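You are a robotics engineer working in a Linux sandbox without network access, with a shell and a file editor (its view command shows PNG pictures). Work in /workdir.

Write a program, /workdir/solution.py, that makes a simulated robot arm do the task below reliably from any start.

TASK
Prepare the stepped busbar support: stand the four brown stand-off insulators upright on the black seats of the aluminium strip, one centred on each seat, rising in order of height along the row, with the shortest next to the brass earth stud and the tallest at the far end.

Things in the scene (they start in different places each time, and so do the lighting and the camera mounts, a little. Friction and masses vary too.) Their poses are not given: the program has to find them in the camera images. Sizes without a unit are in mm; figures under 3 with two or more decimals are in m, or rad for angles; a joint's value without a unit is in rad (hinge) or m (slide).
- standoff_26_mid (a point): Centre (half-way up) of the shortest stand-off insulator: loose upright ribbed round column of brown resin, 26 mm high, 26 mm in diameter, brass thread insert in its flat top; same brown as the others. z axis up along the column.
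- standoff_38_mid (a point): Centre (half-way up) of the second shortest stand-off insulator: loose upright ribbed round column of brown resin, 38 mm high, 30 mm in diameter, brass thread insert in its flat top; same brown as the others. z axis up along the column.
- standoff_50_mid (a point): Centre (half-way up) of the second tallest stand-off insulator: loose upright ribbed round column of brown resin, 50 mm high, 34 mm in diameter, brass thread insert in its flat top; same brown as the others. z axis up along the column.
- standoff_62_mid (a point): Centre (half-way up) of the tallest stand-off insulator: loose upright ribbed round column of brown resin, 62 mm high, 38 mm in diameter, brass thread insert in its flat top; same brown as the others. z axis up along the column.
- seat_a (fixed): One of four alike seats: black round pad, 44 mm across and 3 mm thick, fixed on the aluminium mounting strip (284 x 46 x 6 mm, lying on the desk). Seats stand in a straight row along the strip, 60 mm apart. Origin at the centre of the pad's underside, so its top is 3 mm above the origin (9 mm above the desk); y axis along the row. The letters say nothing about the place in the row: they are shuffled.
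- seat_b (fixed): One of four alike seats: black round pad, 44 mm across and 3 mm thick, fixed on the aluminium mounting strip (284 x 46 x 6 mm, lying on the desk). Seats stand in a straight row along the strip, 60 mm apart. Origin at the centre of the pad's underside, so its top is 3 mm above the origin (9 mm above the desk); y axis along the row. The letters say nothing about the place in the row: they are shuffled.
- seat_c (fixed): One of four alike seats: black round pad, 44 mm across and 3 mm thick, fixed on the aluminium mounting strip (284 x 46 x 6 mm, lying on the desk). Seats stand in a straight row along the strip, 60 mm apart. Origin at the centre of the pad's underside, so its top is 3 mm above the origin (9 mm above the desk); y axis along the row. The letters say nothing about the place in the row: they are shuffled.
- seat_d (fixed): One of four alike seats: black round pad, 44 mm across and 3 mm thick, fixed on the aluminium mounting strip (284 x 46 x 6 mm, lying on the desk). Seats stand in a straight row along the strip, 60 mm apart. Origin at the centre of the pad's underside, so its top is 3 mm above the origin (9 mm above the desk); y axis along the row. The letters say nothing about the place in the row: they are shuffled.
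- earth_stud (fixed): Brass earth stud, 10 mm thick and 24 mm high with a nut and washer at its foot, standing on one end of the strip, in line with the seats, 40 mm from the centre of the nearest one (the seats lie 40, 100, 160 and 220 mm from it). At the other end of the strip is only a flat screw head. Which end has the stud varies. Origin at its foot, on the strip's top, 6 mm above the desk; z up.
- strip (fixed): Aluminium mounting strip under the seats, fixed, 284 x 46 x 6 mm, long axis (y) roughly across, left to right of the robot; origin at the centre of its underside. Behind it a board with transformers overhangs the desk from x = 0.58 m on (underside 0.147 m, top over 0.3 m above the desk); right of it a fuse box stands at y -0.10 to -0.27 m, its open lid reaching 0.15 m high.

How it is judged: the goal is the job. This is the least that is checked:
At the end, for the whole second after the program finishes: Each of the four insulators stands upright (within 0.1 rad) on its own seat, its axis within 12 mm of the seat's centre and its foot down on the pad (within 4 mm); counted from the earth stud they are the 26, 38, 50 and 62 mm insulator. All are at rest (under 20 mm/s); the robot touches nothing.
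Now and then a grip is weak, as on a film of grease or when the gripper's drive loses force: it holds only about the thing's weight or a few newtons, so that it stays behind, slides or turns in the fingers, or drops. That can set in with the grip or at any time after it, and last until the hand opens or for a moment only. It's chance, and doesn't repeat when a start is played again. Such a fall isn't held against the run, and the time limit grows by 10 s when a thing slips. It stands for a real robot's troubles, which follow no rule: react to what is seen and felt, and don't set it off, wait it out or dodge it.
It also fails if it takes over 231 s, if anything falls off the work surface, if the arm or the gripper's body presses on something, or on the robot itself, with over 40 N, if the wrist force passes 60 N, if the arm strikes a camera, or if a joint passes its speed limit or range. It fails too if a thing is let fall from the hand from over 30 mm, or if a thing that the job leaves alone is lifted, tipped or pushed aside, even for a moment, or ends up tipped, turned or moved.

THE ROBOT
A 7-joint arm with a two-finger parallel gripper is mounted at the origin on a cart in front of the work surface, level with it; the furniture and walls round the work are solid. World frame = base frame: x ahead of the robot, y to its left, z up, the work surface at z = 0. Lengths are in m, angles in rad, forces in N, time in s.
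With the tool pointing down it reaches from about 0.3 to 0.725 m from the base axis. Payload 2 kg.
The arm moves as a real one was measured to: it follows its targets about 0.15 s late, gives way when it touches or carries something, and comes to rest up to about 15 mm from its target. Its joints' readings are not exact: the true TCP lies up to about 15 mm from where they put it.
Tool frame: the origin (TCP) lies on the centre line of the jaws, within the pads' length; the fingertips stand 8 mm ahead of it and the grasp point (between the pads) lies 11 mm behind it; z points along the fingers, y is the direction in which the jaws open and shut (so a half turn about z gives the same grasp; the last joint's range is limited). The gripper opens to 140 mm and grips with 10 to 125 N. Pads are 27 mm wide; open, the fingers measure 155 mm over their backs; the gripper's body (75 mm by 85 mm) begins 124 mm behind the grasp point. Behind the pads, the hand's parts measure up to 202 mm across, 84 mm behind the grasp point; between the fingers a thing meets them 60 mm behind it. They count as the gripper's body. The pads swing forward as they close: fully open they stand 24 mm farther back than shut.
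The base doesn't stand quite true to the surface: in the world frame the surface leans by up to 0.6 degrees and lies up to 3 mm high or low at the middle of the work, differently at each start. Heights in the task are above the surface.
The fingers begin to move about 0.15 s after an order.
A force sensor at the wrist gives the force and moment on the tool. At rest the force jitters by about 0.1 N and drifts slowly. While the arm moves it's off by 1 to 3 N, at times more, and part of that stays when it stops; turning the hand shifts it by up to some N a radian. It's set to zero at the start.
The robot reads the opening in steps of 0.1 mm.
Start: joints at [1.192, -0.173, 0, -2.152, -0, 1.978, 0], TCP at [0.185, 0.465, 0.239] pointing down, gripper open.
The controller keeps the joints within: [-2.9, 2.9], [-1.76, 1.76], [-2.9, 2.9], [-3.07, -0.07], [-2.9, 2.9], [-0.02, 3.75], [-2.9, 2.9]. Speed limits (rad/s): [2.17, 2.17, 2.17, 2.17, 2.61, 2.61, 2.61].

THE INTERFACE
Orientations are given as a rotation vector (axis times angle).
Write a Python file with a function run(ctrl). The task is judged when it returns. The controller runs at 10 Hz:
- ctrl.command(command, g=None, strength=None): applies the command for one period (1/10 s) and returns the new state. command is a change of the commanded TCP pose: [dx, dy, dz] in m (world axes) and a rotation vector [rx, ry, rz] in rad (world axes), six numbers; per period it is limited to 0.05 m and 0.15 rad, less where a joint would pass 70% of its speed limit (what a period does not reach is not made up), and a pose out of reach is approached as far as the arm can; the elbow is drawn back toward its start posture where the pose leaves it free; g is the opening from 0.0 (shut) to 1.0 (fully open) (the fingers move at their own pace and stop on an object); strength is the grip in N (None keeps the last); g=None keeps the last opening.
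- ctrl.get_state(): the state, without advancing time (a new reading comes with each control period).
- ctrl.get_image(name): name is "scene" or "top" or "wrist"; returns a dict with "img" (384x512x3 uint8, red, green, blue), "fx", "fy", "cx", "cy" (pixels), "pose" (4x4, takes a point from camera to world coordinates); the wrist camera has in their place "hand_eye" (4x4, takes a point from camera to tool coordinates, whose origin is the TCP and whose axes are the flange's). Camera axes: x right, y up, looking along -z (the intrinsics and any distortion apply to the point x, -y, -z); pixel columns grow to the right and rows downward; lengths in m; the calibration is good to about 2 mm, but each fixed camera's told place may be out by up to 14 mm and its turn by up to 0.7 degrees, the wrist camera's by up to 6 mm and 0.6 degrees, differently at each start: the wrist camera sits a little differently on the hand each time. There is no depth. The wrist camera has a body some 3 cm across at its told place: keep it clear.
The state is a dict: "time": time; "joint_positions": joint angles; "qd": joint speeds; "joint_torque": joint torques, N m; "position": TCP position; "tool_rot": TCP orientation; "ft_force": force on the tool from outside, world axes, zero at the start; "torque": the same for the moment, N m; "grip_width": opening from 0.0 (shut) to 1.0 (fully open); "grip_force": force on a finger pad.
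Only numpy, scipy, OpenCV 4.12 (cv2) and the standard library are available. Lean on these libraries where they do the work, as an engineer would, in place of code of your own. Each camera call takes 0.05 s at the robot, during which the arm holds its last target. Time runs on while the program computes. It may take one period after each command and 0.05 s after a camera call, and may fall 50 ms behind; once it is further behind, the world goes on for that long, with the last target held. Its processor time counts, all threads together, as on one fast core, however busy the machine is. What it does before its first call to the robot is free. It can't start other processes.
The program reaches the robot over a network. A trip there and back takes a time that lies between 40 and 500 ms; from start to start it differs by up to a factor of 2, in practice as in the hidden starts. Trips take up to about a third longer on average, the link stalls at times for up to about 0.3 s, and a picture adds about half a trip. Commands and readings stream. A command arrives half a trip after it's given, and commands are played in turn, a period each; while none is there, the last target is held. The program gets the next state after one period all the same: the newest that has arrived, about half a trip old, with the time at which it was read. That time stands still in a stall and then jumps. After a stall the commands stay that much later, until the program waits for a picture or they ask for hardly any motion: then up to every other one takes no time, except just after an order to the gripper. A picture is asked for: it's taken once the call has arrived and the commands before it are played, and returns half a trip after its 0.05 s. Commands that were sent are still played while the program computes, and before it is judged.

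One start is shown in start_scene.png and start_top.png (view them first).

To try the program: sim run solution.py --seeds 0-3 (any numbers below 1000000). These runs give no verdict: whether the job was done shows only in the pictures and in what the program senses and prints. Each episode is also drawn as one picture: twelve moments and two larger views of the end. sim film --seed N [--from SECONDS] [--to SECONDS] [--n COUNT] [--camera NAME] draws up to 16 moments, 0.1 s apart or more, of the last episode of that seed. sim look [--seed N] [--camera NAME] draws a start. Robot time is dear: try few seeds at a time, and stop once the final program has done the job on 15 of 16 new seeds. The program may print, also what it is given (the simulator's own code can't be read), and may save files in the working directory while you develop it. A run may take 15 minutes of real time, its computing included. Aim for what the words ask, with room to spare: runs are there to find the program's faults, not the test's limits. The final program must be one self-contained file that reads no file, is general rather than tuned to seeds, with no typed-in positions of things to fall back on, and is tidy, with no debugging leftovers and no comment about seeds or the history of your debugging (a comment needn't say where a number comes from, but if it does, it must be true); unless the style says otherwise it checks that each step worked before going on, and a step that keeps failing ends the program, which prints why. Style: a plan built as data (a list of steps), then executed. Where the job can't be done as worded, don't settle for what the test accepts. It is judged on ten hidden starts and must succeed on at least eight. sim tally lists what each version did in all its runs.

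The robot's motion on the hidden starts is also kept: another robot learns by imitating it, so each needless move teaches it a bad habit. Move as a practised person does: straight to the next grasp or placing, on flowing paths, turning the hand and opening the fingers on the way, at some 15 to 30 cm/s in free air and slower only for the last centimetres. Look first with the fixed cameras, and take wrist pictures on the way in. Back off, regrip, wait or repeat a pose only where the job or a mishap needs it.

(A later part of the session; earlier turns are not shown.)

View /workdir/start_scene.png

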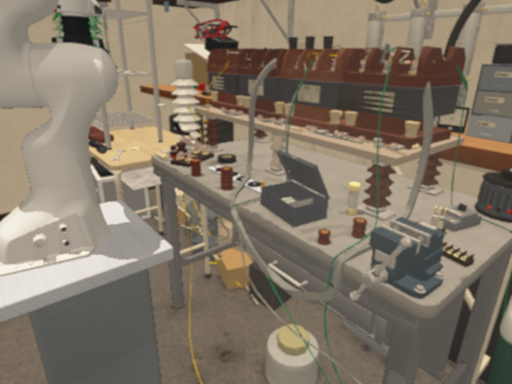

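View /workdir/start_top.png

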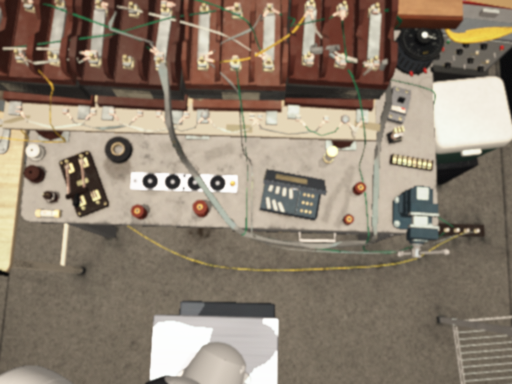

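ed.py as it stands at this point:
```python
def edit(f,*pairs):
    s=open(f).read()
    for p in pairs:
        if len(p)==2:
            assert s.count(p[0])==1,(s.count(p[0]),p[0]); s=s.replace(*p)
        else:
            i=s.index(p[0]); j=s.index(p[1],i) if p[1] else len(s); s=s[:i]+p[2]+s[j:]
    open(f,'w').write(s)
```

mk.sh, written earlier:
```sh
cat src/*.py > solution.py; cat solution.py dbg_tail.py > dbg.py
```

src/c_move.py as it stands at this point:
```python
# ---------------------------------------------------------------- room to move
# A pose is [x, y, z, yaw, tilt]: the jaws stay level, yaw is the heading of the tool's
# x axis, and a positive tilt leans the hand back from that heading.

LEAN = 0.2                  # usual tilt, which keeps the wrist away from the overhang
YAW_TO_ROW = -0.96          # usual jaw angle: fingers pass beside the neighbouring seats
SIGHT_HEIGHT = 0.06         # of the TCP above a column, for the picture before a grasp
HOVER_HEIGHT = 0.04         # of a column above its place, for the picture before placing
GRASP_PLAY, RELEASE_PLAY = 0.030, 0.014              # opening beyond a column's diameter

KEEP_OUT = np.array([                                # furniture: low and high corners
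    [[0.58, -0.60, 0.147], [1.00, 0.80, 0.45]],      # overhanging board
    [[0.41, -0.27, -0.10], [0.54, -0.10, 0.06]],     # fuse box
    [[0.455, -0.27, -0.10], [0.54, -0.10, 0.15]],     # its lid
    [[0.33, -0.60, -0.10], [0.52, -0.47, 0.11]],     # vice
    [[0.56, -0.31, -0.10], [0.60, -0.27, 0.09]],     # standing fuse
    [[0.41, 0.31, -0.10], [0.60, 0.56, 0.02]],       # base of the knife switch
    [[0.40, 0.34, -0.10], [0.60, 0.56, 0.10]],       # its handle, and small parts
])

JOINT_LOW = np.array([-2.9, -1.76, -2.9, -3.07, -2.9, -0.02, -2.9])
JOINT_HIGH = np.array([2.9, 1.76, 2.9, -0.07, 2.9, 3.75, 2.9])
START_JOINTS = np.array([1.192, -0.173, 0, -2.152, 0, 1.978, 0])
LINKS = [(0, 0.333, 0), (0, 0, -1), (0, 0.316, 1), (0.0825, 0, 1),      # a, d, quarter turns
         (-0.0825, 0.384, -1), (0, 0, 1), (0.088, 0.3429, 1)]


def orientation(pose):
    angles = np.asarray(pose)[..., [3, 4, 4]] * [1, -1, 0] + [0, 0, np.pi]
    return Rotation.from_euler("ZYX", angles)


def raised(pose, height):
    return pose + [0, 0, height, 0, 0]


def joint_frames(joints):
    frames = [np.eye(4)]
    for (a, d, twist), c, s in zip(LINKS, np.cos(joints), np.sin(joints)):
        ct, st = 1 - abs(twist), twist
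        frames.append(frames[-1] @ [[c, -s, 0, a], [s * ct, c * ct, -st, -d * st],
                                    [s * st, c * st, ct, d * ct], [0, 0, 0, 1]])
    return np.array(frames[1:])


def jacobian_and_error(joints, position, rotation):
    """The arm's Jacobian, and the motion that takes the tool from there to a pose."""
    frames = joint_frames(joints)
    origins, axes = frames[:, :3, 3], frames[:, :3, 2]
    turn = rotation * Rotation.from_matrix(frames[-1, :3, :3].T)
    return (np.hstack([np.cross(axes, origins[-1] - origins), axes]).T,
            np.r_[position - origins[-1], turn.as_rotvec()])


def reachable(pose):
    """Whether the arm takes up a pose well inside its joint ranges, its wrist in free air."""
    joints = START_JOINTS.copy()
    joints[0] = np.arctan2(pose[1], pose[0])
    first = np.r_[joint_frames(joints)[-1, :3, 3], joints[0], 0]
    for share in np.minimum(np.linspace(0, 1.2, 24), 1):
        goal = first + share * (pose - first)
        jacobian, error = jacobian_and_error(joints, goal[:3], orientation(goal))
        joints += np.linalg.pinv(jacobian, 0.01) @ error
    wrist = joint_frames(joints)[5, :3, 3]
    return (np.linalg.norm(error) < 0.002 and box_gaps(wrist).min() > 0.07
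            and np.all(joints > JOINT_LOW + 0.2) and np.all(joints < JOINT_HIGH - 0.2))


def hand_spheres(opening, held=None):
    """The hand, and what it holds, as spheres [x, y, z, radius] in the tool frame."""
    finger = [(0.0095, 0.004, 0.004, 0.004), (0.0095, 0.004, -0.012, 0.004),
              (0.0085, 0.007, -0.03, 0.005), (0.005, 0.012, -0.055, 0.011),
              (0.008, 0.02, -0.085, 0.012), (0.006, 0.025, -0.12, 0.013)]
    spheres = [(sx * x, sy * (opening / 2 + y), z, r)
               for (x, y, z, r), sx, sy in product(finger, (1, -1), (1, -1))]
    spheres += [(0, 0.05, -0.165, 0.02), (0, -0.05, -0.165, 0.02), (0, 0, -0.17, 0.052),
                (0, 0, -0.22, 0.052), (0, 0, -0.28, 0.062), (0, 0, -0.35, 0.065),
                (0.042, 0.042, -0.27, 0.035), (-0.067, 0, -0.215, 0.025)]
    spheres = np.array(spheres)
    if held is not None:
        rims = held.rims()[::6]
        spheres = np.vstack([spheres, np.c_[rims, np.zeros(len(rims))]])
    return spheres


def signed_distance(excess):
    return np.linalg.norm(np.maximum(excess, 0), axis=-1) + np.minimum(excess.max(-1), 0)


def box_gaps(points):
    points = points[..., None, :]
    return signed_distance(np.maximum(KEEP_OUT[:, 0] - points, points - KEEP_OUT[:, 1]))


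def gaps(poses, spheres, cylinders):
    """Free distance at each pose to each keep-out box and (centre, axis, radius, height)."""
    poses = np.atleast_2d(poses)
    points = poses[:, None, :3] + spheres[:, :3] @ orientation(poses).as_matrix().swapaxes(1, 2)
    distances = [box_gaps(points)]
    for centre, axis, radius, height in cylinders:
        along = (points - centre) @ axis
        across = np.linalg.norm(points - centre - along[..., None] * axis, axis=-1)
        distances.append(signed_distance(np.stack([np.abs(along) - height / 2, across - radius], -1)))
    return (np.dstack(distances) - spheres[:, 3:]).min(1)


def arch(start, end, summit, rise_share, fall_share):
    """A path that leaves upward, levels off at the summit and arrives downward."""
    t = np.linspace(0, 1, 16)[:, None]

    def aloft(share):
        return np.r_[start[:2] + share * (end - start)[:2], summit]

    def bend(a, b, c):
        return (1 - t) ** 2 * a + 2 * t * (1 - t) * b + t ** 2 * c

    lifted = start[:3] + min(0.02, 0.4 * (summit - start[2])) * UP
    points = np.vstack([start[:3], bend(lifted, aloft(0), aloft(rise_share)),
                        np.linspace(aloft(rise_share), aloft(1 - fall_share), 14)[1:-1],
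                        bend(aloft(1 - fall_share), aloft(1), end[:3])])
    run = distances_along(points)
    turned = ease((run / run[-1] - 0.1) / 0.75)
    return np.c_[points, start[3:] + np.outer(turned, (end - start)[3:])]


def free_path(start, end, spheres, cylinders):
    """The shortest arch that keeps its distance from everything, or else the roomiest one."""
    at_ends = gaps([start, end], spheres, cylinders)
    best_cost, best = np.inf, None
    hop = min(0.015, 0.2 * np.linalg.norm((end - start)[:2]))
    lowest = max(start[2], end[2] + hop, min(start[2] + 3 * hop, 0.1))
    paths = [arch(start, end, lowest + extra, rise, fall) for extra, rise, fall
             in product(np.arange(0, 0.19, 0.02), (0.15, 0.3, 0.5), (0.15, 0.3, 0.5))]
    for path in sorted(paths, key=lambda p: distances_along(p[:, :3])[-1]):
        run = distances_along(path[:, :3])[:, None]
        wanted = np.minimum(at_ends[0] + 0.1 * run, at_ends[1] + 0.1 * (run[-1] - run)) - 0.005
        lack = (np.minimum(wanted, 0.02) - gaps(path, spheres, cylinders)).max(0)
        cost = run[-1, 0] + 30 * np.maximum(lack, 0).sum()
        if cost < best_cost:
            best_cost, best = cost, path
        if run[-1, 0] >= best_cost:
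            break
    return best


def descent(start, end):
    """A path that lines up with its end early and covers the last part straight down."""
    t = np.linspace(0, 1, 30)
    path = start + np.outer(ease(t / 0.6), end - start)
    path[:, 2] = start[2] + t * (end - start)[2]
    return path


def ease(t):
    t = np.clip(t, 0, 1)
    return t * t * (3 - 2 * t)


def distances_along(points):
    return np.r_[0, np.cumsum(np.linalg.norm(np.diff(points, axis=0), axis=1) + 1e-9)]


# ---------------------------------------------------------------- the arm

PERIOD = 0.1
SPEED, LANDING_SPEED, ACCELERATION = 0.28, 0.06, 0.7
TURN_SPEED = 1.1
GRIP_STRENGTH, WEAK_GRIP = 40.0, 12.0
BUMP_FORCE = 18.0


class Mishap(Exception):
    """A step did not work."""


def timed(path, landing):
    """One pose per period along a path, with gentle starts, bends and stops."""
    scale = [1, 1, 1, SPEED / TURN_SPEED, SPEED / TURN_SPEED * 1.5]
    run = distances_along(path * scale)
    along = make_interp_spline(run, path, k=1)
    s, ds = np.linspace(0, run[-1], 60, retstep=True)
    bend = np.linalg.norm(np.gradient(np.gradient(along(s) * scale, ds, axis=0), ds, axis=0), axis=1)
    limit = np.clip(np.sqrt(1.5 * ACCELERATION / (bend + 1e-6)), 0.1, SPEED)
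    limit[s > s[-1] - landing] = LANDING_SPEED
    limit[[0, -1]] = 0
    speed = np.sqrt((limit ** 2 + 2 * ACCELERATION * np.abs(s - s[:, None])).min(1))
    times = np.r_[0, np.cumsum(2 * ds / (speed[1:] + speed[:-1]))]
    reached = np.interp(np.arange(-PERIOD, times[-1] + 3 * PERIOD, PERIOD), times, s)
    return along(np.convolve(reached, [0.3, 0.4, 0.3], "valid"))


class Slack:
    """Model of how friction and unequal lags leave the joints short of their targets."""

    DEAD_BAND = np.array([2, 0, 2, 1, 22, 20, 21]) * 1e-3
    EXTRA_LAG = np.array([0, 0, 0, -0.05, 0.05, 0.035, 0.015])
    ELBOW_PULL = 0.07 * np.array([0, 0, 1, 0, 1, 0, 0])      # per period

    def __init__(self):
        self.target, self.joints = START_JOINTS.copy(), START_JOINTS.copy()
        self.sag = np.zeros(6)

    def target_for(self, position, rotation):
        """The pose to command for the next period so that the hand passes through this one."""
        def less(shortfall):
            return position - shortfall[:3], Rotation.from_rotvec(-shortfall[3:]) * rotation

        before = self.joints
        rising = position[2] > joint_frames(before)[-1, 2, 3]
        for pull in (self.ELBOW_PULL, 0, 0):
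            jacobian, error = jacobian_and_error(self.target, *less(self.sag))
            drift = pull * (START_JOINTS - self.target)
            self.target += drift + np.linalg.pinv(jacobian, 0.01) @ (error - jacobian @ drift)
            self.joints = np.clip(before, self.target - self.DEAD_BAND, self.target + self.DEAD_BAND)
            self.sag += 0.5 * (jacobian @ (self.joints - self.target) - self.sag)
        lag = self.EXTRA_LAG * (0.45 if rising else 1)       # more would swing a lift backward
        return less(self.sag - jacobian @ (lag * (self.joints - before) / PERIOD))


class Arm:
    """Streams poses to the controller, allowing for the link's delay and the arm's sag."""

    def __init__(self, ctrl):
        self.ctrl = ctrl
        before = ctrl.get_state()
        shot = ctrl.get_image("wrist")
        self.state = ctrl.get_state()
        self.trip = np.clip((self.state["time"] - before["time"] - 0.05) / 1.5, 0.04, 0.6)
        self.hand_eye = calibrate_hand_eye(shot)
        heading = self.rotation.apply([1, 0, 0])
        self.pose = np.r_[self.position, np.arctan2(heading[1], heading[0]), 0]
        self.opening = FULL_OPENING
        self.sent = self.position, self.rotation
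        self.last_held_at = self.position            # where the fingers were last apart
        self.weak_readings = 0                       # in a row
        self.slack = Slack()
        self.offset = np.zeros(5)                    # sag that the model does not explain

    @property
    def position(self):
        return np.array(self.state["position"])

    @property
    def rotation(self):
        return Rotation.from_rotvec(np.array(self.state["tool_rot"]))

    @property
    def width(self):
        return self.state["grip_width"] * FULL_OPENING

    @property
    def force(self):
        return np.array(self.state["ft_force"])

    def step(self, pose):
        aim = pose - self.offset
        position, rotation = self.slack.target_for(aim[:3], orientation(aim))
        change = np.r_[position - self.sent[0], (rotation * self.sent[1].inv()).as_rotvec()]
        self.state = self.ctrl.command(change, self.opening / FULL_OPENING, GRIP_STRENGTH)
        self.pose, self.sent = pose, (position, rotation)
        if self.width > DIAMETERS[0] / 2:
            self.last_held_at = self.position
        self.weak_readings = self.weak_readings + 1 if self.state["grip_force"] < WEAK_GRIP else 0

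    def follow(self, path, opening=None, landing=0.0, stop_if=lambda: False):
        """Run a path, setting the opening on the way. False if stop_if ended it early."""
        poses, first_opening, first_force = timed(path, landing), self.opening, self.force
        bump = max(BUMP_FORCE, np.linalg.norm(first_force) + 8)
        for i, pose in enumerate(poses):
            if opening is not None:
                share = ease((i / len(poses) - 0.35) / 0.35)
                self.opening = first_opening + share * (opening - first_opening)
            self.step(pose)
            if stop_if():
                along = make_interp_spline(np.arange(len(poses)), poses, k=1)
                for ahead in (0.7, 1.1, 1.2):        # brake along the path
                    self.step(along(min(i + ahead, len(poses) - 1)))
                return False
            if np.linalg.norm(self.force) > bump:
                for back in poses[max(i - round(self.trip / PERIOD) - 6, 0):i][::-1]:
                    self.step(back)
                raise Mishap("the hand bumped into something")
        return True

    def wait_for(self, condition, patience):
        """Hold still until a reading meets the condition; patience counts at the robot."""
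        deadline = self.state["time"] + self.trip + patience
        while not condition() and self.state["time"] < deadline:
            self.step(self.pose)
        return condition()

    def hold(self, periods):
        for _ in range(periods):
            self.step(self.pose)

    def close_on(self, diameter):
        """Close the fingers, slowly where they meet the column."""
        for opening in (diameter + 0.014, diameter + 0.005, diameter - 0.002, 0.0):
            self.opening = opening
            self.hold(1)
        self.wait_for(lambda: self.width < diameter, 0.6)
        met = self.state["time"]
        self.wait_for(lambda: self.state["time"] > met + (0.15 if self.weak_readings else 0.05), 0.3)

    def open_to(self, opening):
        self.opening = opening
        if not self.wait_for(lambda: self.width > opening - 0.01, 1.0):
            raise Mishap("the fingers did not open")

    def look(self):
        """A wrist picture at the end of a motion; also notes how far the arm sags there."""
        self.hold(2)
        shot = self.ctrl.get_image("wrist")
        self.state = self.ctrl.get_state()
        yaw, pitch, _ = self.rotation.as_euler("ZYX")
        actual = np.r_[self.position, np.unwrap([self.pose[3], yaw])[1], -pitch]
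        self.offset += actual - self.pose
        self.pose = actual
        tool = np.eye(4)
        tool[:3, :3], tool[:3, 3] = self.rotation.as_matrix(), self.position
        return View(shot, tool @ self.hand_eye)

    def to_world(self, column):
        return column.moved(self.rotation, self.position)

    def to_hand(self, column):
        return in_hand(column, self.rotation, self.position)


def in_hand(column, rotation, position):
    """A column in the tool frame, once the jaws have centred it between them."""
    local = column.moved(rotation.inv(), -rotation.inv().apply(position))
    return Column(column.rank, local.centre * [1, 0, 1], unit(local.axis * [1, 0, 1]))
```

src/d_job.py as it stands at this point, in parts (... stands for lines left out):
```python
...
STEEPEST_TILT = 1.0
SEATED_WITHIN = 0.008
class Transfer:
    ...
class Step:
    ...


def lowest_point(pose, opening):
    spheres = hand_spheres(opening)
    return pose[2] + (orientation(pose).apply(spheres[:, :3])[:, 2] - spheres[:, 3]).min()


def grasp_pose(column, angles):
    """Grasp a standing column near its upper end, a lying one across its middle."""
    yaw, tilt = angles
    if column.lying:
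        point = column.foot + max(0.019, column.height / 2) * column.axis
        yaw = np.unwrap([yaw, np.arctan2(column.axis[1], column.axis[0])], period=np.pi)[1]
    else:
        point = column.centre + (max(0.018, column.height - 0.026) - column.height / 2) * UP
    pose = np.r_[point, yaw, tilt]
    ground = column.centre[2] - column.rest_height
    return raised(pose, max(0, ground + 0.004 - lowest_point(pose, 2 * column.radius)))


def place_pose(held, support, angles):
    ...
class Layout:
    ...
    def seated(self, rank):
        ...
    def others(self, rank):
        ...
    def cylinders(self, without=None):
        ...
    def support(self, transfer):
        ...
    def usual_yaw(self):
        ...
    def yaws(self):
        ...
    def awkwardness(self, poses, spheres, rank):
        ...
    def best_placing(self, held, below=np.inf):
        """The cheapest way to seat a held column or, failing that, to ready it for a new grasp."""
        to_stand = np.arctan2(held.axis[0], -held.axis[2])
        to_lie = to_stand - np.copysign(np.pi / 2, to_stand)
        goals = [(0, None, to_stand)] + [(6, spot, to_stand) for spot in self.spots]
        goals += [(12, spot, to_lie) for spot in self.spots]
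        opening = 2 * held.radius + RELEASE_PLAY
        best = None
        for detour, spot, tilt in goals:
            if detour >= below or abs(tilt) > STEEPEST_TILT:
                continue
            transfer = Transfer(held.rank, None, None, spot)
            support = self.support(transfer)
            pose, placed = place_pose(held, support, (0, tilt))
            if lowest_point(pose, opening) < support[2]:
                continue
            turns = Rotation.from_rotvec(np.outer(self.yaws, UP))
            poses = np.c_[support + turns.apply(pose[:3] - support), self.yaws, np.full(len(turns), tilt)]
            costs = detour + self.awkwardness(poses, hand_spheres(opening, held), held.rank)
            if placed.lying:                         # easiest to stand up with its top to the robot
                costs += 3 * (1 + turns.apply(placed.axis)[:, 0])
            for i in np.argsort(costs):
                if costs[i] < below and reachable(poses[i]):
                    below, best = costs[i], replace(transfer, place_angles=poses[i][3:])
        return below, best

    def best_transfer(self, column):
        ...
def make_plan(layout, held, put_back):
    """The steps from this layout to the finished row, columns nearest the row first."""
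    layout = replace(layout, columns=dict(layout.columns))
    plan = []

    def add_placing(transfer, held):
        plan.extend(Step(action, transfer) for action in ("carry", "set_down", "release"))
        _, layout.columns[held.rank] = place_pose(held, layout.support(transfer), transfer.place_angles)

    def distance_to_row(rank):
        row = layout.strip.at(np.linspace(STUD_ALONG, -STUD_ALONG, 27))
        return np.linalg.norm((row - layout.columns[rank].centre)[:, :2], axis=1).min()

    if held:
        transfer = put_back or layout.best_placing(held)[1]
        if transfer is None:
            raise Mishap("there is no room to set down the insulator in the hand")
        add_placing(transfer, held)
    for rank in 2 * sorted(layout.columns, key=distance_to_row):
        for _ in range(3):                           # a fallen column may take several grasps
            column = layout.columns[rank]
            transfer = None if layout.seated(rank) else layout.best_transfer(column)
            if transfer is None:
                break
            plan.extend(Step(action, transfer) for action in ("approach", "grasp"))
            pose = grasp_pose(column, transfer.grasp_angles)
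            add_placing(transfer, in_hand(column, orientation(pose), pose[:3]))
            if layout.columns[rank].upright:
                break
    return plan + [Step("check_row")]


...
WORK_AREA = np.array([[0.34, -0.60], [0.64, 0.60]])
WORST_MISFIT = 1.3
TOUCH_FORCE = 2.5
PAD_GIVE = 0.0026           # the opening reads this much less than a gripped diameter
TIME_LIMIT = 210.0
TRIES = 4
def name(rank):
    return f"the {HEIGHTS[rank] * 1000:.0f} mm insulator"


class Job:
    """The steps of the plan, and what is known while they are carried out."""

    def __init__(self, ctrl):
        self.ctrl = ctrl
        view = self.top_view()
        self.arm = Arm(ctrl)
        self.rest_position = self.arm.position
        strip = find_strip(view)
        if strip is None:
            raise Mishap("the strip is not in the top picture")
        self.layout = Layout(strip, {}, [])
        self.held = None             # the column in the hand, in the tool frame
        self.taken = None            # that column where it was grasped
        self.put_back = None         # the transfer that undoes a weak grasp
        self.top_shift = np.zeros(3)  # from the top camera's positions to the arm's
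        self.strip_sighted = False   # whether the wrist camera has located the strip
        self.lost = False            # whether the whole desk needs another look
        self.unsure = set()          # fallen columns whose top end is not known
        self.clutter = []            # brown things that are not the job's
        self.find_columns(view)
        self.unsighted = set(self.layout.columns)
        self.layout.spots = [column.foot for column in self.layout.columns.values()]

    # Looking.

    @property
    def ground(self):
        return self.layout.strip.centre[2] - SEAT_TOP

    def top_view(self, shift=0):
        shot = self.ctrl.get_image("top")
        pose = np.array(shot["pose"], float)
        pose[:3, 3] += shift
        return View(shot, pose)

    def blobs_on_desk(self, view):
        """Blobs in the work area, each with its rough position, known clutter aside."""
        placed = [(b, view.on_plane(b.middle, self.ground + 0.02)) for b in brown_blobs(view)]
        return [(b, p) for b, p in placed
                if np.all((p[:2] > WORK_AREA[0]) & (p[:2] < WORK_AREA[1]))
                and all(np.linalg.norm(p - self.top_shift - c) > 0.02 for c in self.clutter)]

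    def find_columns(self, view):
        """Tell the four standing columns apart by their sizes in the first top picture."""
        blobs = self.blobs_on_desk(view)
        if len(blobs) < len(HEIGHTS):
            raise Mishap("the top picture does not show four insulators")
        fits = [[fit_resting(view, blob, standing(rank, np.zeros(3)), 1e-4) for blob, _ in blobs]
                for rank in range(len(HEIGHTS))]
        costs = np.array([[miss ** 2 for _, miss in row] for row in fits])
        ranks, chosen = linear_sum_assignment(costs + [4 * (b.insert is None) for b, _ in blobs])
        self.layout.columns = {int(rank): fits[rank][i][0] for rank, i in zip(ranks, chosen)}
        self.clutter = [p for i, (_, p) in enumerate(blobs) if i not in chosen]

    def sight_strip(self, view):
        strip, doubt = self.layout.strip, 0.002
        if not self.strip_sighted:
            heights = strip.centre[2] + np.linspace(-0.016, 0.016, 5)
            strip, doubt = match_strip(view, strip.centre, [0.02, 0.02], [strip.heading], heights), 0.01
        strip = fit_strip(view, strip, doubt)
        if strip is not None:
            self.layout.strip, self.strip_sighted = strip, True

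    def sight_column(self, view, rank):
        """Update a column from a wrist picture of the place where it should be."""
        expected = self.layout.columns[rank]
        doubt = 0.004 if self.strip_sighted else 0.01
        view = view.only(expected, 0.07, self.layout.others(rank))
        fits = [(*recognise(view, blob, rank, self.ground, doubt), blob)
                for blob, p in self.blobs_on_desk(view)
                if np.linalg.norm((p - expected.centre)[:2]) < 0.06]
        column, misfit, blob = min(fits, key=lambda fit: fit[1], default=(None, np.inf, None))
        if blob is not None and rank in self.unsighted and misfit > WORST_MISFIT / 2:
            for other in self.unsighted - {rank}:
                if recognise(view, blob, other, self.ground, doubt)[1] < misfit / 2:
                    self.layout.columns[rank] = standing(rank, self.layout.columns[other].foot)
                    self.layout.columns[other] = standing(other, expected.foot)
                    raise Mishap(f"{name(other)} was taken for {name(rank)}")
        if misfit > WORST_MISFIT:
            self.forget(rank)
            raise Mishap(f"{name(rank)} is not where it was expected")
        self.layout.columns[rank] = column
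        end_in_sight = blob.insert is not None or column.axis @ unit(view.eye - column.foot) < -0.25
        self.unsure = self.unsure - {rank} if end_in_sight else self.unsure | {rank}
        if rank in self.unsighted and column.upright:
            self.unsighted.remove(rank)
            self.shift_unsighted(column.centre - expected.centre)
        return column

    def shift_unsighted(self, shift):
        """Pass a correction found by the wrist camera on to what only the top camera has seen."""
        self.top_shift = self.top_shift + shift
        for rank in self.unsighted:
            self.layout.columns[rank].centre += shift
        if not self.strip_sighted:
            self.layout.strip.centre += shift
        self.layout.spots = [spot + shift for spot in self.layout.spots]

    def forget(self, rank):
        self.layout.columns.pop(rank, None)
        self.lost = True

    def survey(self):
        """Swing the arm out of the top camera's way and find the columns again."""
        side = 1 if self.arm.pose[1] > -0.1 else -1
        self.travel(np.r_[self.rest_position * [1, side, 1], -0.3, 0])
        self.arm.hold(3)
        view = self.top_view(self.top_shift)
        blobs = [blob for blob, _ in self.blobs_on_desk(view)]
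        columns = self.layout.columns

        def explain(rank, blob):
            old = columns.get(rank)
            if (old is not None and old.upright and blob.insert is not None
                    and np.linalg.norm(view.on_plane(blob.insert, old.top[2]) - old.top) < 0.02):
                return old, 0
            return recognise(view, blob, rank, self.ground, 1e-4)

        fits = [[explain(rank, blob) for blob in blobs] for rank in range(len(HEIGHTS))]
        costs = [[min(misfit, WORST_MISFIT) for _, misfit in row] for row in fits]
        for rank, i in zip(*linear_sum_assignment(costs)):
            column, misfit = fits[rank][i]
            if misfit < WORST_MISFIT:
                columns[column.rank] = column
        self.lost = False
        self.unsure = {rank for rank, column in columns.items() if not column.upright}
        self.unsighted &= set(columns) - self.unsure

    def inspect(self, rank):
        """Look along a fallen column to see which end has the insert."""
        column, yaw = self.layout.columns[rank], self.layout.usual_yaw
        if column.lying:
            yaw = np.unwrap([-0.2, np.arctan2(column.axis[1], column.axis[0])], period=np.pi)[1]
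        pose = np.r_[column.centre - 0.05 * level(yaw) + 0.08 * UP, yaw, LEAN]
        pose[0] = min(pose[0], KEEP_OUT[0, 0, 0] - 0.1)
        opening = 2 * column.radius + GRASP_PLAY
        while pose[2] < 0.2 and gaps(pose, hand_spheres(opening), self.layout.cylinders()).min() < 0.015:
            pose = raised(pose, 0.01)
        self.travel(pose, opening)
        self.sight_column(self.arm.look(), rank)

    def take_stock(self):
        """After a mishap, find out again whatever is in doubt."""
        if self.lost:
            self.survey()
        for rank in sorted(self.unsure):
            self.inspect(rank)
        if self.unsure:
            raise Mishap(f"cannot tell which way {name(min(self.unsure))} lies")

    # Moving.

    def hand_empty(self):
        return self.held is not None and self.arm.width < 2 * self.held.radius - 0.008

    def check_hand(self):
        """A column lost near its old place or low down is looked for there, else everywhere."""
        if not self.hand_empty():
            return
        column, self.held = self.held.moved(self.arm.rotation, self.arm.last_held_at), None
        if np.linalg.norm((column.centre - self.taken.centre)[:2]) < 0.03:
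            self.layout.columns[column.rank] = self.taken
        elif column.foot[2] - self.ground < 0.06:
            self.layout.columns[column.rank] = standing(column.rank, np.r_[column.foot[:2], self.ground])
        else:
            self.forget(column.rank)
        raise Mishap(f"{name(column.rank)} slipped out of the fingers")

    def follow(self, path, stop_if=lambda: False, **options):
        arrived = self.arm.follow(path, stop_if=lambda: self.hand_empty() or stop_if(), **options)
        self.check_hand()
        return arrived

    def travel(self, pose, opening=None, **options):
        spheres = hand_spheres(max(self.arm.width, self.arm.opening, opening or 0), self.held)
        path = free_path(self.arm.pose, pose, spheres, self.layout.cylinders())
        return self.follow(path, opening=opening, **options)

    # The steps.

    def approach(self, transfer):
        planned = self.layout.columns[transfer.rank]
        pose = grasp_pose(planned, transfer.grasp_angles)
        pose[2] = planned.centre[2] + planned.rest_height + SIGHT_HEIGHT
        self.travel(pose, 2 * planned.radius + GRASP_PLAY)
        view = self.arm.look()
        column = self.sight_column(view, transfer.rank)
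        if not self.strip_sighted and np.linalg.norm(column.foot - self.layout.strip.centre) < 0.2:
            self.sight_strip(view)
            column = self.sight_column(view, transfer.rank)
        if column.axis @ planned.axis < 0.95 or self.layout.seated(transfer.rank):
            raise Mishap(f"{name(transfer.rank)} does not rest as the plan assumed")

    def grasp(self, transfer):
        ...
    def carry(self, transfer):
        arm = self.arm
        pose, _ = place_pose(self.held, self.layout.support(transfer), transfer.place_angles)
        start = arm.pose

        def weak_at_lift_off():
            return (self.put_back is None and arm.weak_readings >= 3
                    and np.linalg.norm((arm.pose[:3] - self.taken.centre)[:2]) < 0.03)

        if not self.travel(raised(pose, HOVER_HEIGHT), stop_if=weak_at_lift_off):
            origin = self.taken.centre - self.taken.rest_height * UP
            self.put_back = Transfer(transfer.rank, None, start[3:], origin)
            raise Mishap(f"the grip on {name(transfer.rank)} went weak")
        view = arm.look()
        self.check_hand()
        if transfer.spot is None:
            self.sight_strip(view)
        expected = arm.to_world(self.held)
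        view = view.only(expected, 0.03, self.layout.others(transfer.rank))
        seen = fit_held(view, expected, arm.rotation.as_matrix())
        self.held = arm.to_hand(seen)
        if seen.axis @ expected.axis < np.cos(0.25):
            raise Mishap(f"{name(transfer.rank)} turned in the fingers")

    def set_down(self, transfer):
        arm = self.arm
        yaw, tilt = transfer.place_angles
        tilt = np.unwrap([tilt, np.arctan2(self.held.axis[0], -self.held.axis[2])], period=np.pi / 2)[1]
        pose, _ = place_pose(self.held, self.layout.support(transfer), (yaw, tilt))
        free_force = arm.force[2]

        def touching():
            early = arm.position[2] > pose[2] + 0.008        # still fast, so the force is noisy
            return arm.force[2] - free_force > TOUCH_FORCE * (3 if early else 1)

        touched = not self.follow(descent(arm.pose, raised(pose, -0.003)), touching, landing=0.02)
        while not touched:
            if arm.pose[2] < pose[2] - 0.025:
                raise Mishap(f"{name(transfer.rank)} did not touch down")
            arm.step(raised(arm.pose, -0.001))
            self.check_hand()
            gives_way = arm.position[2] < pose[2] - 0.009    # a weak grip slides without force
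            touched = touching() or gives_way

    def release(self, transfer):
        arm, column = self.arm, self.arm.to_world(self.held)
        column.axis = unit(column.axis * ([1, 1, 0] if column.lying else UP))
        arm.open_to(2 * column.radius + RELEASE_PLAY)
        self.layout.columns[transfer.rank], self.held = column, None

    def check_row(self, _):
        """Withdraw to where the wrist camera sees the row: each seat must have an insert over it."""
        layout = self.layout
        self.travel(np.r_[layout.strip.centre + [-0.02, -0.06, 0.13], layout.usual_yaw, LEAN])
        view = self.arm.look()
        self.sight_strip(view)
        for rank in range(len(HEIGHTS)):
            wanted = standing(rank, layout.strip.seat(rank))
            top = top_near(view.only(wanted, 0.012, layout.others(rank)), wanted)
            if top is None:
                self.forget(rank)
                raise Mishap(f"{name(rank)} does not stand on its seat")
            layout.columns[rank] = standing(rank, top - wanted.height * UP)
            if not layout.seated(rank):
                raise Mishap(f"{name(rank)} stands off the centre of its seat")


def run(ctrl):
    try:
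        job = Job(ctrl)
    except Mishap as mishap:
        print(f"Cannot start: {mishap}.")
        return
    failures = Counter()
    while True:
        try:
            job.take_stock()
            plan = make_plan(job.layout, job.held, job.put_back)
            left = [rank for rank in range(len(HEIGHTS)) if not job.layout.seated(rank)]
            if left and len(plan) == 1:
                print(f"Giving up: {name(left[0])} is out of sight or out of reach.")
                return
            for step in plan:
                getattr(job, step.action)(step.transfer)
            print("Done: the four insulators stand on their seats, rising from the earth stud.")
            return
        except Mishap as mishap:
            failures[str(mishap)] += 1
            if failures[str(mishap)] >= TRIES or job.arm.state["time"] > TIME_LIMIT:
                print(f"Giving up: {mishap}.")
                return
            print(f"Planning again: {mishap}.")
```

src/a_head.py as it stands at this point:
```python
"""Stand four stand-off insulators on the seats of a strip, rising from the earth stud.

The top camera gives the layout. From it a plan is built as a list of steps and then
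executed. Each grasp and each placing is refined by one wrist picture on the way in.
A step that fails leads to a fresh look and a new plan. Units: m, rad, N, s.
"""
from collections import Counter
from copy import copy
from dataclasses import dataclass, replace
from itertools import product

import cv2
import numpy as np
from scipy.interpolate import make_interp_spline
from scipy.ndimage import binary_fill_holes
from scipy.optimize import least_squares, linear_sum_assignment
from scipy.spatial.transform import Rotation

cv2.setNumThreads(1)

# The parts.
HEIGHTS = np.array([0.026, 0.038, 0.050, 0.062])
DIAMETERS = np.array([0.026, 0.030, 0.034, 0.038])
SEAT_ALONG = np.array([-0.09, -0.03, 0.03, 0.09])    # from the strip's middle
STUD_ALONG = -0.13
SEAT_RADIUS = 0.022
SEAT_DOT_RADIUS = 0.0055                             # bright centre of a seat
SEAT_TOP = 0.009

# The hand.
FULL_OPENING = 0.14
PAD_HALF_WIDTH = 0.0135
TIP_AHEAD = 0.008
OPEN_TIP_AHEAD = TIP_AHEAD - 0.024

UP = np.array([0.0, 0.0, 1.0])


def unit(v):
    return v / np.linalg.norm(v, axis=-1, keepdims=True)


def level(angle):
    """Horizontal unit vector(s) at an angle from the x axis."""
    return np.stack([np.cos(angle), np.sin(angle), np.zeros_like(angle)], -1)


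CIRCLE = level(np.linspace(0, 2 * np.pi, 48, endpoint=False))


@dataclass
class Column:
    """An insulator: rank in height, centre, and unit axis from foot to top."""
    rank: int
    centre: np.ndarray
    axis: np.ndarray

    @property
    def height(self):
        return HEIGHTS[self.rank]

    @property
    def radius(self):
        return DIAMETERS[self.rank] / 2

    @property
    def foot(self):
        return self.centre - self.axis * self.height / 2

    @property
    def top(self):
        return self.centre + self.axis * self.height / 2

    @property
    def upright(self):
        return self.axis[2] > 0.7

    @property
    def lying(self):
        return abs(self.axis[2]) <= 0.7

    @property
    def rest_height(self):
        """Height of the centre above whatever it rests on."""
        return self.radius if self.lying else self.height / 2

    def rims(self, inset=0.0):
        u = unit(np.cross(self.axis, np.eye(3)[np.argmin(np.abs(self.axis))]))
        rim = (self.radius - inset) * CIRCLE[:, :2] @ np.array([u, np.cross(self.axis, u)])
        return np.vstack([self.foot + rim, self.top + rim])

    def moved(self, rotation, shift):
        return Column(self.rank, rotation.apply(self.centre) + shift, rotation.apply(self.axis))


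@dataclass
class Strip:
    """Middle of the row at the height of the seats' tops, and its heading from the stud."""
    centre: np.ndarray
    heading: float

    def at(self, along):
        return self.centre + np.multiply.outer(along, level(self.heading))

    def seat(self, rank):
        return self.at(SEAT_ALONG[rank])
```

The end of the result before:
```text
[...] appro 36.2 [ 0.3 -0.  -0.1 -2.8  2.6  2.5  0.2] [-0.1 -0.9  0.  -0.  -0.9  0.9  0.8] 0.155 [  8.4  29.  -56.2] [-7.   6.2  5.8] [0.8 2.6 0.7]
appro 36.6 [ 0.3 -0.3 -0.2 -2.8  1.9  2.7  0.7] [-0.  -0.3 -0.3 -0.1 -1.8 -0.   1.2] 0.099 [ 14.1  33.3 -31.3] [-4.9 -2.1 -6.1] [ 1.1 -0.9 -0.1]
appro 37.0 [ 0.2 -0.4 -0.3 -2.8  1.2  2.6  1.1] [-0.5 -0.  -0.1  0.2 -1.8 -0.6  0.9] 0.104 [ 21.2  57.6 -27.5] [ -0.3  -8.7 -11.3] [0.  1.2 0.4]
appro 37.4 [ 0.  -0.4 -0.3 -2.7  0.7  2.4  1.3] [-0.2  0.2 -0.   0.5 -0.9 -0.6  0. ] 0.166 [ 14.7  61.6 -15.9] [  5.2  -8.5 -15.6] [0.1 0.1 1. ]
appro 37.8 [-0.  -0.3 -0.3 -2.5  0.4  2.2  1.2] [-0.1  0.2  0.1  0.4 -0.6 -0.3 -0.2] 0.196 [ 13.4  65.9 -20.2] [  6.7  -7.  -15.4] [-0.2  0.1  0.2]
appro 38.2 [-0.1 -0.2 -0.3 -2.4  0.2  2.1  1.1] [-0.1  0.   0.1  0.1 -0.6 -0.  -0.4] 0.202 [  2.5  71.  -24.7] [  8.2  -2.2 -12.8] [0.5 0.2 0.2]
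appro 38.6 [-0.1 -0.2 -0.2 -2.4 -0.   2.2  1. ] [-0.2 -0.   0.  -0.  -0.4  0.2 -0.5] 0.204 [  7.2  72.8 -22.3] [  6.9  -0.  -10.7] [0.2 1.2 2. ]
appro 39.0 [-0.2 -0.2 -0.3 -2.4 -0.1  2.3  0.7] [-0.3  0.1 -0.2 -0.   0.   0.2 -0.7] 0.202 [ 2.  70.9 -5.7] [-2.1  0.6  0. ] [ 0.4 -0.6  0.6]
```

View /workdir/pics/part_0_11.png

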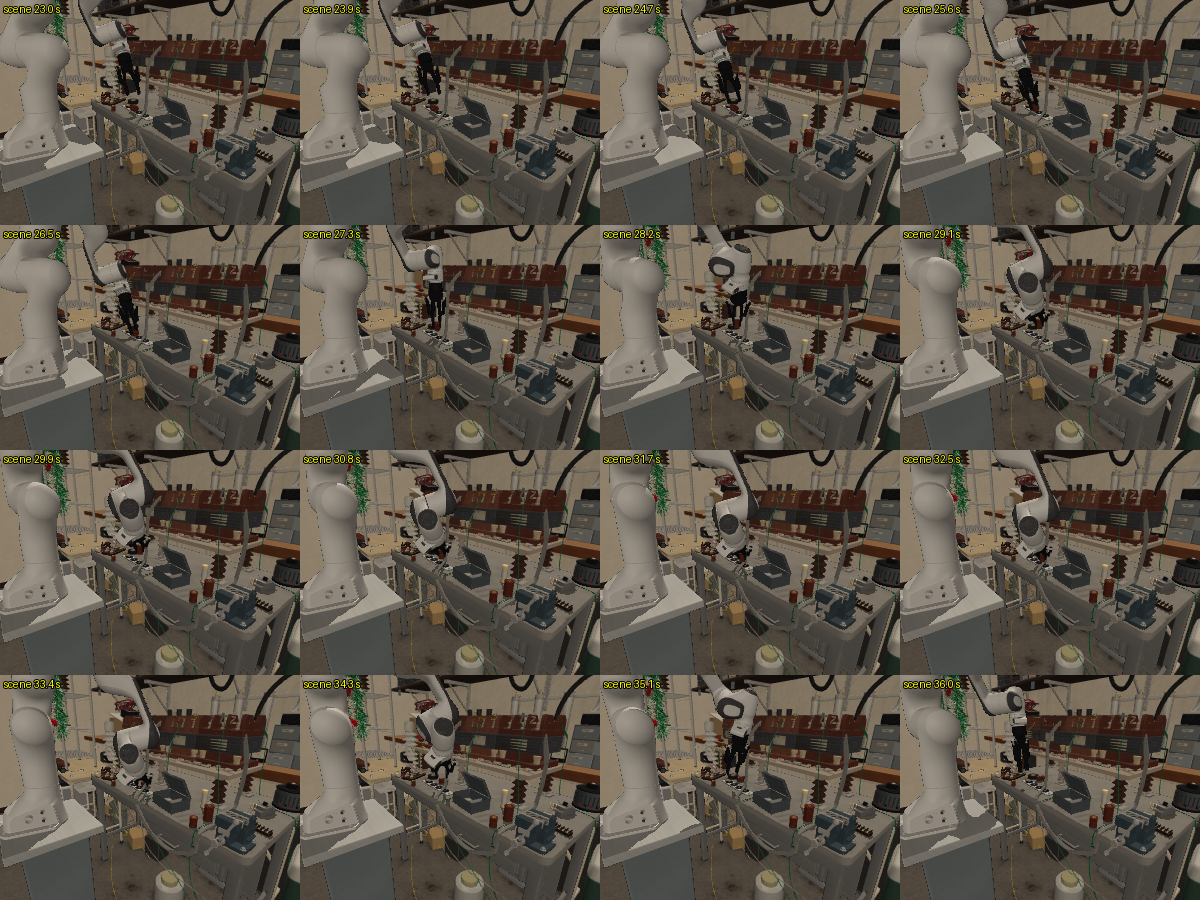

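```bash
cd /workdir; python3 - <<'E'
from ed import edit
edit('src/c_move.py',
("    turned = ease((run / run[-1] - 0.1) / 0.75)\n","    clear = min(0.055, 0.5 * run[-1])                # the hand turns only once it is clear\n    turned = ease((run - clear) / (0.88 * run[-1] - clear))\n"),
("min(start[2] + 3 * hop, 0.1))","min(start[2] + 3 * hop + 0.1 * turn, 0.11))"),
("    hop = min(","    turn = np.abs(end - start)[3:].max()\n    hop = min("),
("[0.60, 0.56, 0.10]],   ","[0.60, 0.56, 0.12]],   "),
("box_gaps(wrist).min() > 0.07\n","box_gaps(wrist).min() > 0.07\n            and abs(joints[4]) < 2.0 and np.linalg.svd(jacobian, compute_uv=False)[-1] > 0.08\n"),
("    def target_for(self",'''    def match_elbow(self, joints):
        """Take over the elbow's measured posture, which the pose leaves free."""
        jacobian, _ = jacobian_and_error(self.target, np.zeros(3), Rotation.identity())
        free = np.linalg.svd(jacobian)[2][-1]
        shift = free * (free @ (joints - self.joints))
        self.target, self.joints = self.target + shift, self.joints + shift

    def periods_between(self, start, end):
        """How many periods the fastest joint should be given for a small change of pose."""
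        jacobian, before = jacobian_and_error(self.joints, start[:3], orientation(start))
        _, after = jacobian_and_error(self.joints, end[:3], orientation(end))
        turn = np.abs(np.linalg.pinv(jacobian, 0.01) @ (after - before)).max()
        return int(turn / (JOINT_SPEED * PERIOD)) + 1

    def target_for(self'''),
("TURN_SPEED = 1.1\n","TURN_SPEED, JOINT_SPEED = 1.1, 1.2\n"),
("SPEED / TURN_SPEED * 1.5]","SPEED / TURN_SPEED * 2]"),
("            self.step(pose)\n            if stop_if","            self.move_to(pose)\n            if stop_if"),
("self.step(back)","self.move_to(back)"),
("    def follow(self",'''    def move_to(self, pose):
        for part in np.linspace(self.pose, pose, self.slack.periods_between(self.pose, pose) + 1)[1:]:
            self.step(part)

    def follow(self'''),
("np.zeros(5)  ","np.zeros(6)  "),
("        aim = pose - self.offset\n","        change = ",'''        position, rotation = self.slack.target_for(
            pose[:3] - self.offset[:3], Rotation.from_rotvec(-self.offset[3:]) * orientation(pose))
'''),
("        self.offset += actual - self.pose\n        self.pose = actual\n",'''        turn = orientation(actual) * orientation(self.pose).inv()
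        self.offset += np.r_[self.position - self.pose[:3], turn.as_rotvec()]
        self.pose = actual
        self.slack.match_elbow(np.array(self.state["joint_positions"]))
'''.replace("orientation(actual) *","self.rotation *")),
)
edit('src/d_job.py',
("        goals = [(0, None, to_stand)]","        opening = 2",'''        goals = [(0, None, to_stand)]
        goals += [(detour + 4 * np.linalg.norm(spot - self.strip.centre), spot, tilt)
                  for detour, tilt in ((6, to_stand), (12, to_lie)) for spot in self.spots]
'''),
("        opening = 2 * held.radius + RELEASE_PLAY\n        best = None\n","        best = None\n"),
("            transfer = Transfer(held.rank, None, None, spot)\n","            opening = release_opening(held, tilt)\n            transfer = Transfer(held.rank, None, None, spot)\n"),
("def grasp_pose(",'''def release_opening(column, tilt):
    """A steeply leaning hand lifts less truly, so it lets go more widely."""
    return 2 * column.radius + (RELEASE_PLAY if abs(tilt) < 0.5 else GRASP_PLAY)


def grasp_pose('''),
("        arm.open_to(2 * column.radius + RELEASE_PLAY)\n","        column.centre += self.layout.support(transfer) - self.support\n        arm.open_to(release_opening(column, arm.pose[4]))\n"),
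("        if transfer.spot is None:\n            self.sight_strip(view)\n",'''        strip = self.layout.strip
        usual = np.abs(transfer.place_angles - [self.layout.usual_yaw, LEAN]).max() < 0.3
        if transfer.spot is None:
            self.sight_strip(view, afresh=not usual)
        self.support = self.layout.support(transfer)
        if not usual:                                # the joints' errors are others in this posture
            self.layout.strip = strip
'''),
("place_pose(self.held, self.layout.support(transfer), (yaw, tilt))","place_pose(self.held, self.support, (yaw, tilt))"),
("        self.put_back = None         #","        self.support = None          # the point it is to rest on, as last seen\n        self.put_back = None         #"),
("def sight_strip(self, view):","def sight_strip(self, view, afresh=False):"),
("        if not self.strip_sighted:\n            heights","        if afresh or not self.strip_sighted:\n            heights"),
("    return plan + [Step(\"check_row\")]","    complete = all(layout.seated(rank) for rank in RANKS)\n    return plan + [Step(\"check_row\" if complete else \"give_up\")]"),
("        view = view.only(expected, 0.07, self.layout.others(rank))","        reach = 0.06 if expected.upright else 0.1    # a fallen one may have rolled\n        view = view.only(expected, reach + 0.01, self.layout.others(rank))"),
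("[:2]) < 0.06]","[:2]) < reach]"),
("        if column.axis @ planned.axis < 0.95 or self.layout.seated(transfer.rank):\n",'''        for _ in range(8 if column.lying else 0):    # let it stop rolling
            before, column = column, self.sight_column(self.arm.look(), transfer.rank)
            if np.linalg.norm((column.centre - before.centre)[:2]) < 0.002:
                break
        if (column.axis @ planned.axis < 0.95 or self.layout.seated(transfer.rank)
                or np.linalg.norm(column.centre - planned.centre) > 0.055):
'''),
("        self.travel(np.r_[layout.strip.centre + [-0.02, -0.06, 0.13], layout.usual_yaw, LEAN])\n","        self.withdraw()\n"),
('"""Withdraw to where the wrist camera sees the row: each seat must have an insert over it."""','"""Each seat must have an insert centred over it."""'),
("    # The steps.",'''    def withdraw(self):
        """Rise to where the wrist camera sees the whole row."""
        self.travel(np.r_[self.layout.strip.centre + [-0.02, -0.06, 0.13], self.layout.usual_yaw, LEAN])

    # The steps.'''),
("\n\ndef run(","",'''        print("Done: the four insulators stand on their seats, rising from the earth stud.")

    def give_up(self, _):
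        self.withdraw()
        left = " and ".join(name(rank) for rank in RANKS if not self.layout.seated(rank))
        print(f"Giving up: cannot see or cannot reach {left}.")


def run(ctrl):
    try:
        job = Job(ctrl)
    except Mishap as mishap:
        print(f"Cannot start: {mishap}.")
        return
    failures = Counter()
    while True:
        try:
            job.take_stock()
            for step in make_plan(job.layout, job.held, job.put_back):
                getattr(job, step.action)(step.transfer)
            return
        except Mishap as mishap:
            failures[str(mishap)] += 1
            if failures[str(mishap)] >= TRIES or job.arm.state["time"] > TIME_LIMIT:
                print(f"Giving up: {mishap}.")
                return
            print(f"Planning again: {mishap}.")
'''))
edit('src/a_head.py',("SEAT_ALONG =","RANKS = range(len(HEIGHTS))\nSEAT_ALONG ="))
E
sed -i 's/in range(len(HEIGHTS))/in RANKS/' src/d_job.py; sed -i 's/random.choice(\[1,1,2,2,3\])/random.choice([1,2,3,4])/; s/randint(7,11)/randint(5,9)/' mk.sh; sh mk.sh; sim run dbg_drop.py --seeds 11-16 | cut -c1-260
```

```text
seed 11: ran (51.85 s, 1.21 s of it while the program computed)
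  peaks (forces smoothed over 0.04 s; joint_speed as a share of its limit): {'wrist_N': 11.34, 'joint_speed': 0.45}
  printed:
    drop {'n': 0, 'k': 1, 'last': 'approach', 'which': 3, 'at': 8}
      6.2 approach r2 foot [431.8  15.9  -1.5] ax [0. 0. 1.] ground 4.4 ang [-60.2  11.5] [-60.2  11.5] spot False
     15.5 approach r0 foot [412.5 217.2  -2.5] ax [0. 0. 1.] ground 1.8 ang [-60.2  11.5] [-60.2  11.5] spot False
     25.9 approach r3 foot [ 492.2 -383.5   -5.5] ax [0. 0. 1.] ground -0.4 ang [-60.2  11.5] [-60.2  11.5] spot False
    Planning again: the 62 mm insulator slipped out of the fingers.
     32.8 survey [(1, ([ 409.1, -378.4,   13.5]), ([0., 0., 1.])), (2, ([496.3,  77.1,  32.4]), ([0., 0., 1.])), (0, ([507.7, 199.2,  19.9]), ([0., 0., 1.])), (3, ([ 425.9, -298.9,   18.6]), ([ 0.8, -0.6, -0. ]))]
     37.2 inspect [(1, ([ 409.1, -378.4,   13.5]), ([0., 0., 1.])), (2, ([496.3,  77.1,  32.4]), ([0., 0., 1.])), (0, ([507.7, 199.2,  19.9]), ([0., 0., 1.])), (3, ([ 426.3, -294.8,   21.4]), ([-0.8,  0.6,  0. ]))]
     39.8 approach r1 foot [ 408.1 -375.4   -2.7] ax [0. 0. 1.] ground -0.4 ang [-61.   11.5] [-61.   11.5] spot False
    Giving up: cannot see or cannot reach the 62 mm insulator.
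    d/r_18687557.pkl
seed 12: ran (56.77 s, 1.15 s of it while the program computed)
  peaks (forces smoothed over 0.04 s; joint_speed as a share of its limit): {'wrist_N': 12.14, 'joint_speed': 0.38}
  printed:
    drop {'n': 0, 'k': 1, 'last': 'approach', 'which': 2, 'at': 6}
      6.4 approach r3 foot [434.5  53.    0.2] ax [0. 0. 1.] ground 6.3 ang [-59.1  11.5] [-59.1  11.5] spot False
     16.6 approach r1 foot [410.6 226.8   0.7] ax [0. 0. 1.] ground 4.5 ang [-59.1  11.5] [-59.1  11.5] spot False
    Planning again: the 38 mm insulator slipped out of the fingers.
     24.1 survey [(0, ([ 487.8, -374.7,   13.7]), ([0., 0., 1.])), (2, ([ 409.6, -346.8,   25.7]), ([0., 0., 1.])), (3, ([495.9,  48.5,  40.7]), ([0., 0., 1.]))]
     30.6 approach r2 foot [ 407.1 -360.5    0.4] ax [0. 0. 1.] ground 4.5 ang [-59.5  11.5] [-59.5  11.5] spot False
     43.9 approach r0 foot [ 486.1 -386.9    3.6] ax [0. 0. 1.] ground 3.6 ang [-59.5  11.5] [-59.5  11.5] spot False
    Giving up: cannot see or cannot reach the 38 mm insulator.
    d/r_18664577.pkl
seed 13: ran (49.49 s, 1.0 s of it while the program computed)
  peaks (forces smoothed over 0.04 s; joint_speed as a share of its limit): {'wrist_N': 11.32, 'joint_speed': 0.44}
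  printed:
    drop {'n': 0, 'k': 1, 'last': 'approach', 'which': 3, 'at': 8}
      5.8 approach r3 foot [433.5  48.2   3.4] ax [0. 0. 1.] ground 7.1 ang [-58.   11.5] [-58.   11.5] spot False
     14.4 approach r2 foot [422.2 182.1   2.8] ax [0. 0. 1.] ground 4.9 ang [-58.   11.5] [-58.   11.5] spot False
     24.8 approach r0 foot [ 412.4 -360.5    3.6] ax [0. 0. 1.] ground 4.9 ang [-58.   11.5] [-58.   11.5] spot False
    Planning again: the 26 mm insulator slipped out of the fingers.
     31.4 survey [(1, ([ 485.1, -393.3,   22.6]), ([0., 0., 1.])), (3, ([506.5,  42.9,  43.3]), ([0., 0., 1.])), (2, ([508.6, 105.3,  35.7]), ([ 0., -0.,  1.])), (0, ([ 553.7, -306.3,   17.9]), ([ 0.7, -0.7, -0. ]))]
     35.5 inspect [(1, ([ 485.1, -393.3,   22.6]), ([0., 0., 1.])), (3, ([506.5,  42.9,  43.3]), ([0., 0., 1.])), (2, ([508.6, 105.3,  35.7]), ([ 0., -0.,  1.])), (0, ([ 557.8, -310.2,   10.6]), ([-0.7,  0.7,  0. ]))]
     37.8 approach r1 foot [ 486.6 -398.9    0.7] ax [0. 0. 1.] ground 4.9 ang [-58.4  11.5] [-58.4  11.5] spot False
    Giving up: cannot see or cannot reach the 26 mm insulator.
    d/r_18664697.pkl
seed 14: ran (91.42 s, 2.4 s of it while the program computed)
  peaks (forces smoothed over 0.04 s; joint_speed as a share of its limit): {'wrist_N': 8.04, 'joint_speed': 0.44}
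  printed:
    drop {'n': 0, 'k': 1, 'last': 'approach', 'which': 2, 'at': 8}
      6.3 approach r2 foot [434.   75.5  -0.6] ax [0. 0. 1.] ground 6.3 ang [-50.3  11.5] [-50.3  11.5] spot False
     16.2 approach r0 foot [414.2 226.    0.6] ax [0. 0. 1.] ground 3.9 ang [-50.3  11.5] [-50.3  11.5] spot False
    Planning again: the 26 mm insulator slipped out of the fingers.
     24.5 approach r0 foot [454.3 148.5  13.9] ax [-0.3 -1.  -0. ] ground 3.9 ang [-51.4  11.5] [-51.4  11.5] spot False
    Planning again: the 26 mm insulator does not rest as the plan assumed.
     31.3 approach r0 foot [492.6  54.6  16.9] ax [0.6 0.8 0. ] ground 3.9 ang [-107.5  -57.3] [-65.7  32.7] spot False
    Planning again: the 26 mm insulator does not rest as the plan assumed.
     37.3 approach r0 foot [456.7 145.2  15.7] ax [-0.3 -0.9 -0. ] ground 3.9 ang [-130.1    0. ] [-8.4  0. ] spot True
    Planning again: the 26 mm insulator does not rest as the plan assumed.
     43.6 inspect [(1, ([ 426.3, -361.1,   19.6]), ([0., 0., 1.])), (3, ([ 509.9, -381.2,   31.6]), ([0., 0., 1.])), (2, ([511.7,  69.2,  34.1]), ([0., 0., 1.])), (0, ([450.1, 131. ,  14.9]), ([-0.3, -1. ,  0. ]))]
     51.0 approach r0 foot [444.3 144.1   9.8] ax [-0.3 -1.   0. ] ground 3.9 ang [-108.1  -57.3] [-65.7  32.7] spot False
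     65.0 approach r1 foot [ 413.1 -369.7    0.7] ax [0. 0. 1.] ground 3.9 ang [-51.4  11.5] [-51.4  11.5] spot False
     78.5 approach r3 foot [ 497.  -393.    -0.9] ax [0. 0. 1.] ground 3.8 ang [-51.4  11.5] [-51.4  11.5] spot False
    Done: the four insulators stand on their seats, rising from the earth stud.
    row [0.5 1.2] [1.1 0.8] [0.1 1.9] [-1.9  1.2]
    d/r_18717980.pkl
seed 15: ran (52.64 s, 0.97 s of it while the program computed)
  peaks (forces smoothed over 0.04 s; joint_speed as a share of its limit): {'wrist_N': 8.1, 'joint_speed': 0.44}
  printed:
    drop {'n': 0, 'k': 1, 'last': 'approach', 'which': 3, 'at': 6}
      6.5 approach r1 foot [433.2  14.7   0.4] ax [0. 0. 1.] ground 4.2 ang [-60.1  11.5] [-60.1  11.5] spot False
     15.9 approach r2 foot [411.7 176.3   1. ] ax [0. 0. 1.] ground 2.9 ang [-60.1  11.5] [-60.1  11.5] spot False
     27.1 approach r3 foot [ 409.1 -365.5   -5.7] ax [0. 0. 1.] ground 3.1 ang [-60.1  11.5] [-60.1  11.5] spot False
    Planning again: the 62 mm insulator slipped out of the fingers.
    Planning again: the 62 mm insulator is not where it was expected.
     36.2 survey [(0, ([ 481.5, -390.3,    7.3]), ([0., 0., 1.])), (1, ([504.5,  99.3,  29.2]), ([0., 0., 1.])), (2, ([509.6, 160.2,  35.1]), ([ 0., -0.,  1.]))]
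     41.0 approach r0 foot [ 483.7 -394.1   -0.4] ax [0. 0. 1.] ground 3.1 ang [-61.   11.5] [-61.   11.5] spot False
    Giving up: cannot see or cannot reach the 62 mm insulator.
    d/r_18772662.pkl
seed 16: ran (55.35 s, 0.54 s of it while the program computed)
  peaks (forces smoothed over 0.04 s; joint_speed as a share of its limit): {'wrist_N': 6.49, 'joint_speed': 0.33}
  printed:
    drop {'n': 0, 'k': 1, 'last': 'approach', 'which': 1, 'at': 5}
      5.9 approach r3 foot [435.4  53.4   0.9] ax [0. 0. 1.] ground 8.7 ang [-56.8  11.5] [-56.8  11.5] spot False
    Planning again: the 62 mm insulator slipped out of the fingers.
     11.6 approach r3 foot [430.5  50.7   2.1] ax [0. 0. 1.] ground 8.7 ang [-57.6  11.5] [-57.6  11.5] spot False
     20.5 approach r2 foot [426.3 234.4   2.4] ax [0. 0. 1.] ground 5.9 ang [-57.6  11.5] [-57.6  11.5] spot False
     31.1 approach r1 foot [ 412.1 -366.1    3.8] ax [0. 0. 1.] ground 5.3 ang [-57.6  11.5] [-57.6  11.5] spot False
     43.4 approach r0 foot [ 494.3 -392.6    5. ] ax [0. 0. 1.] ground 6.2 ang [-57.6  11.5] [-57.6  11.5] spot False
    Done: the four insulators stand on their seats, rising from the earth stud.
    row [-1.1  1. ] [0.3 1.3] [-0.8  1.6] [-3.1  0.2]
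    d/r_18778241.pkl
seed 11 drawn, picture: /workdir/pics/film_37_11.png
seed 12 drawn, picture: /workdir/pics/film_37_12.png
seed 13 drawn, picture: /workdir/pics/film_37_13.png
seed 14 drawn, picture: /workdir/pics/film_37_14.png
seed 15 drawn, picture: /workdir/pics/film_37_15.png
seed 16 drawn, picture: /workdir/pics/film_37_16.png
6 run
```

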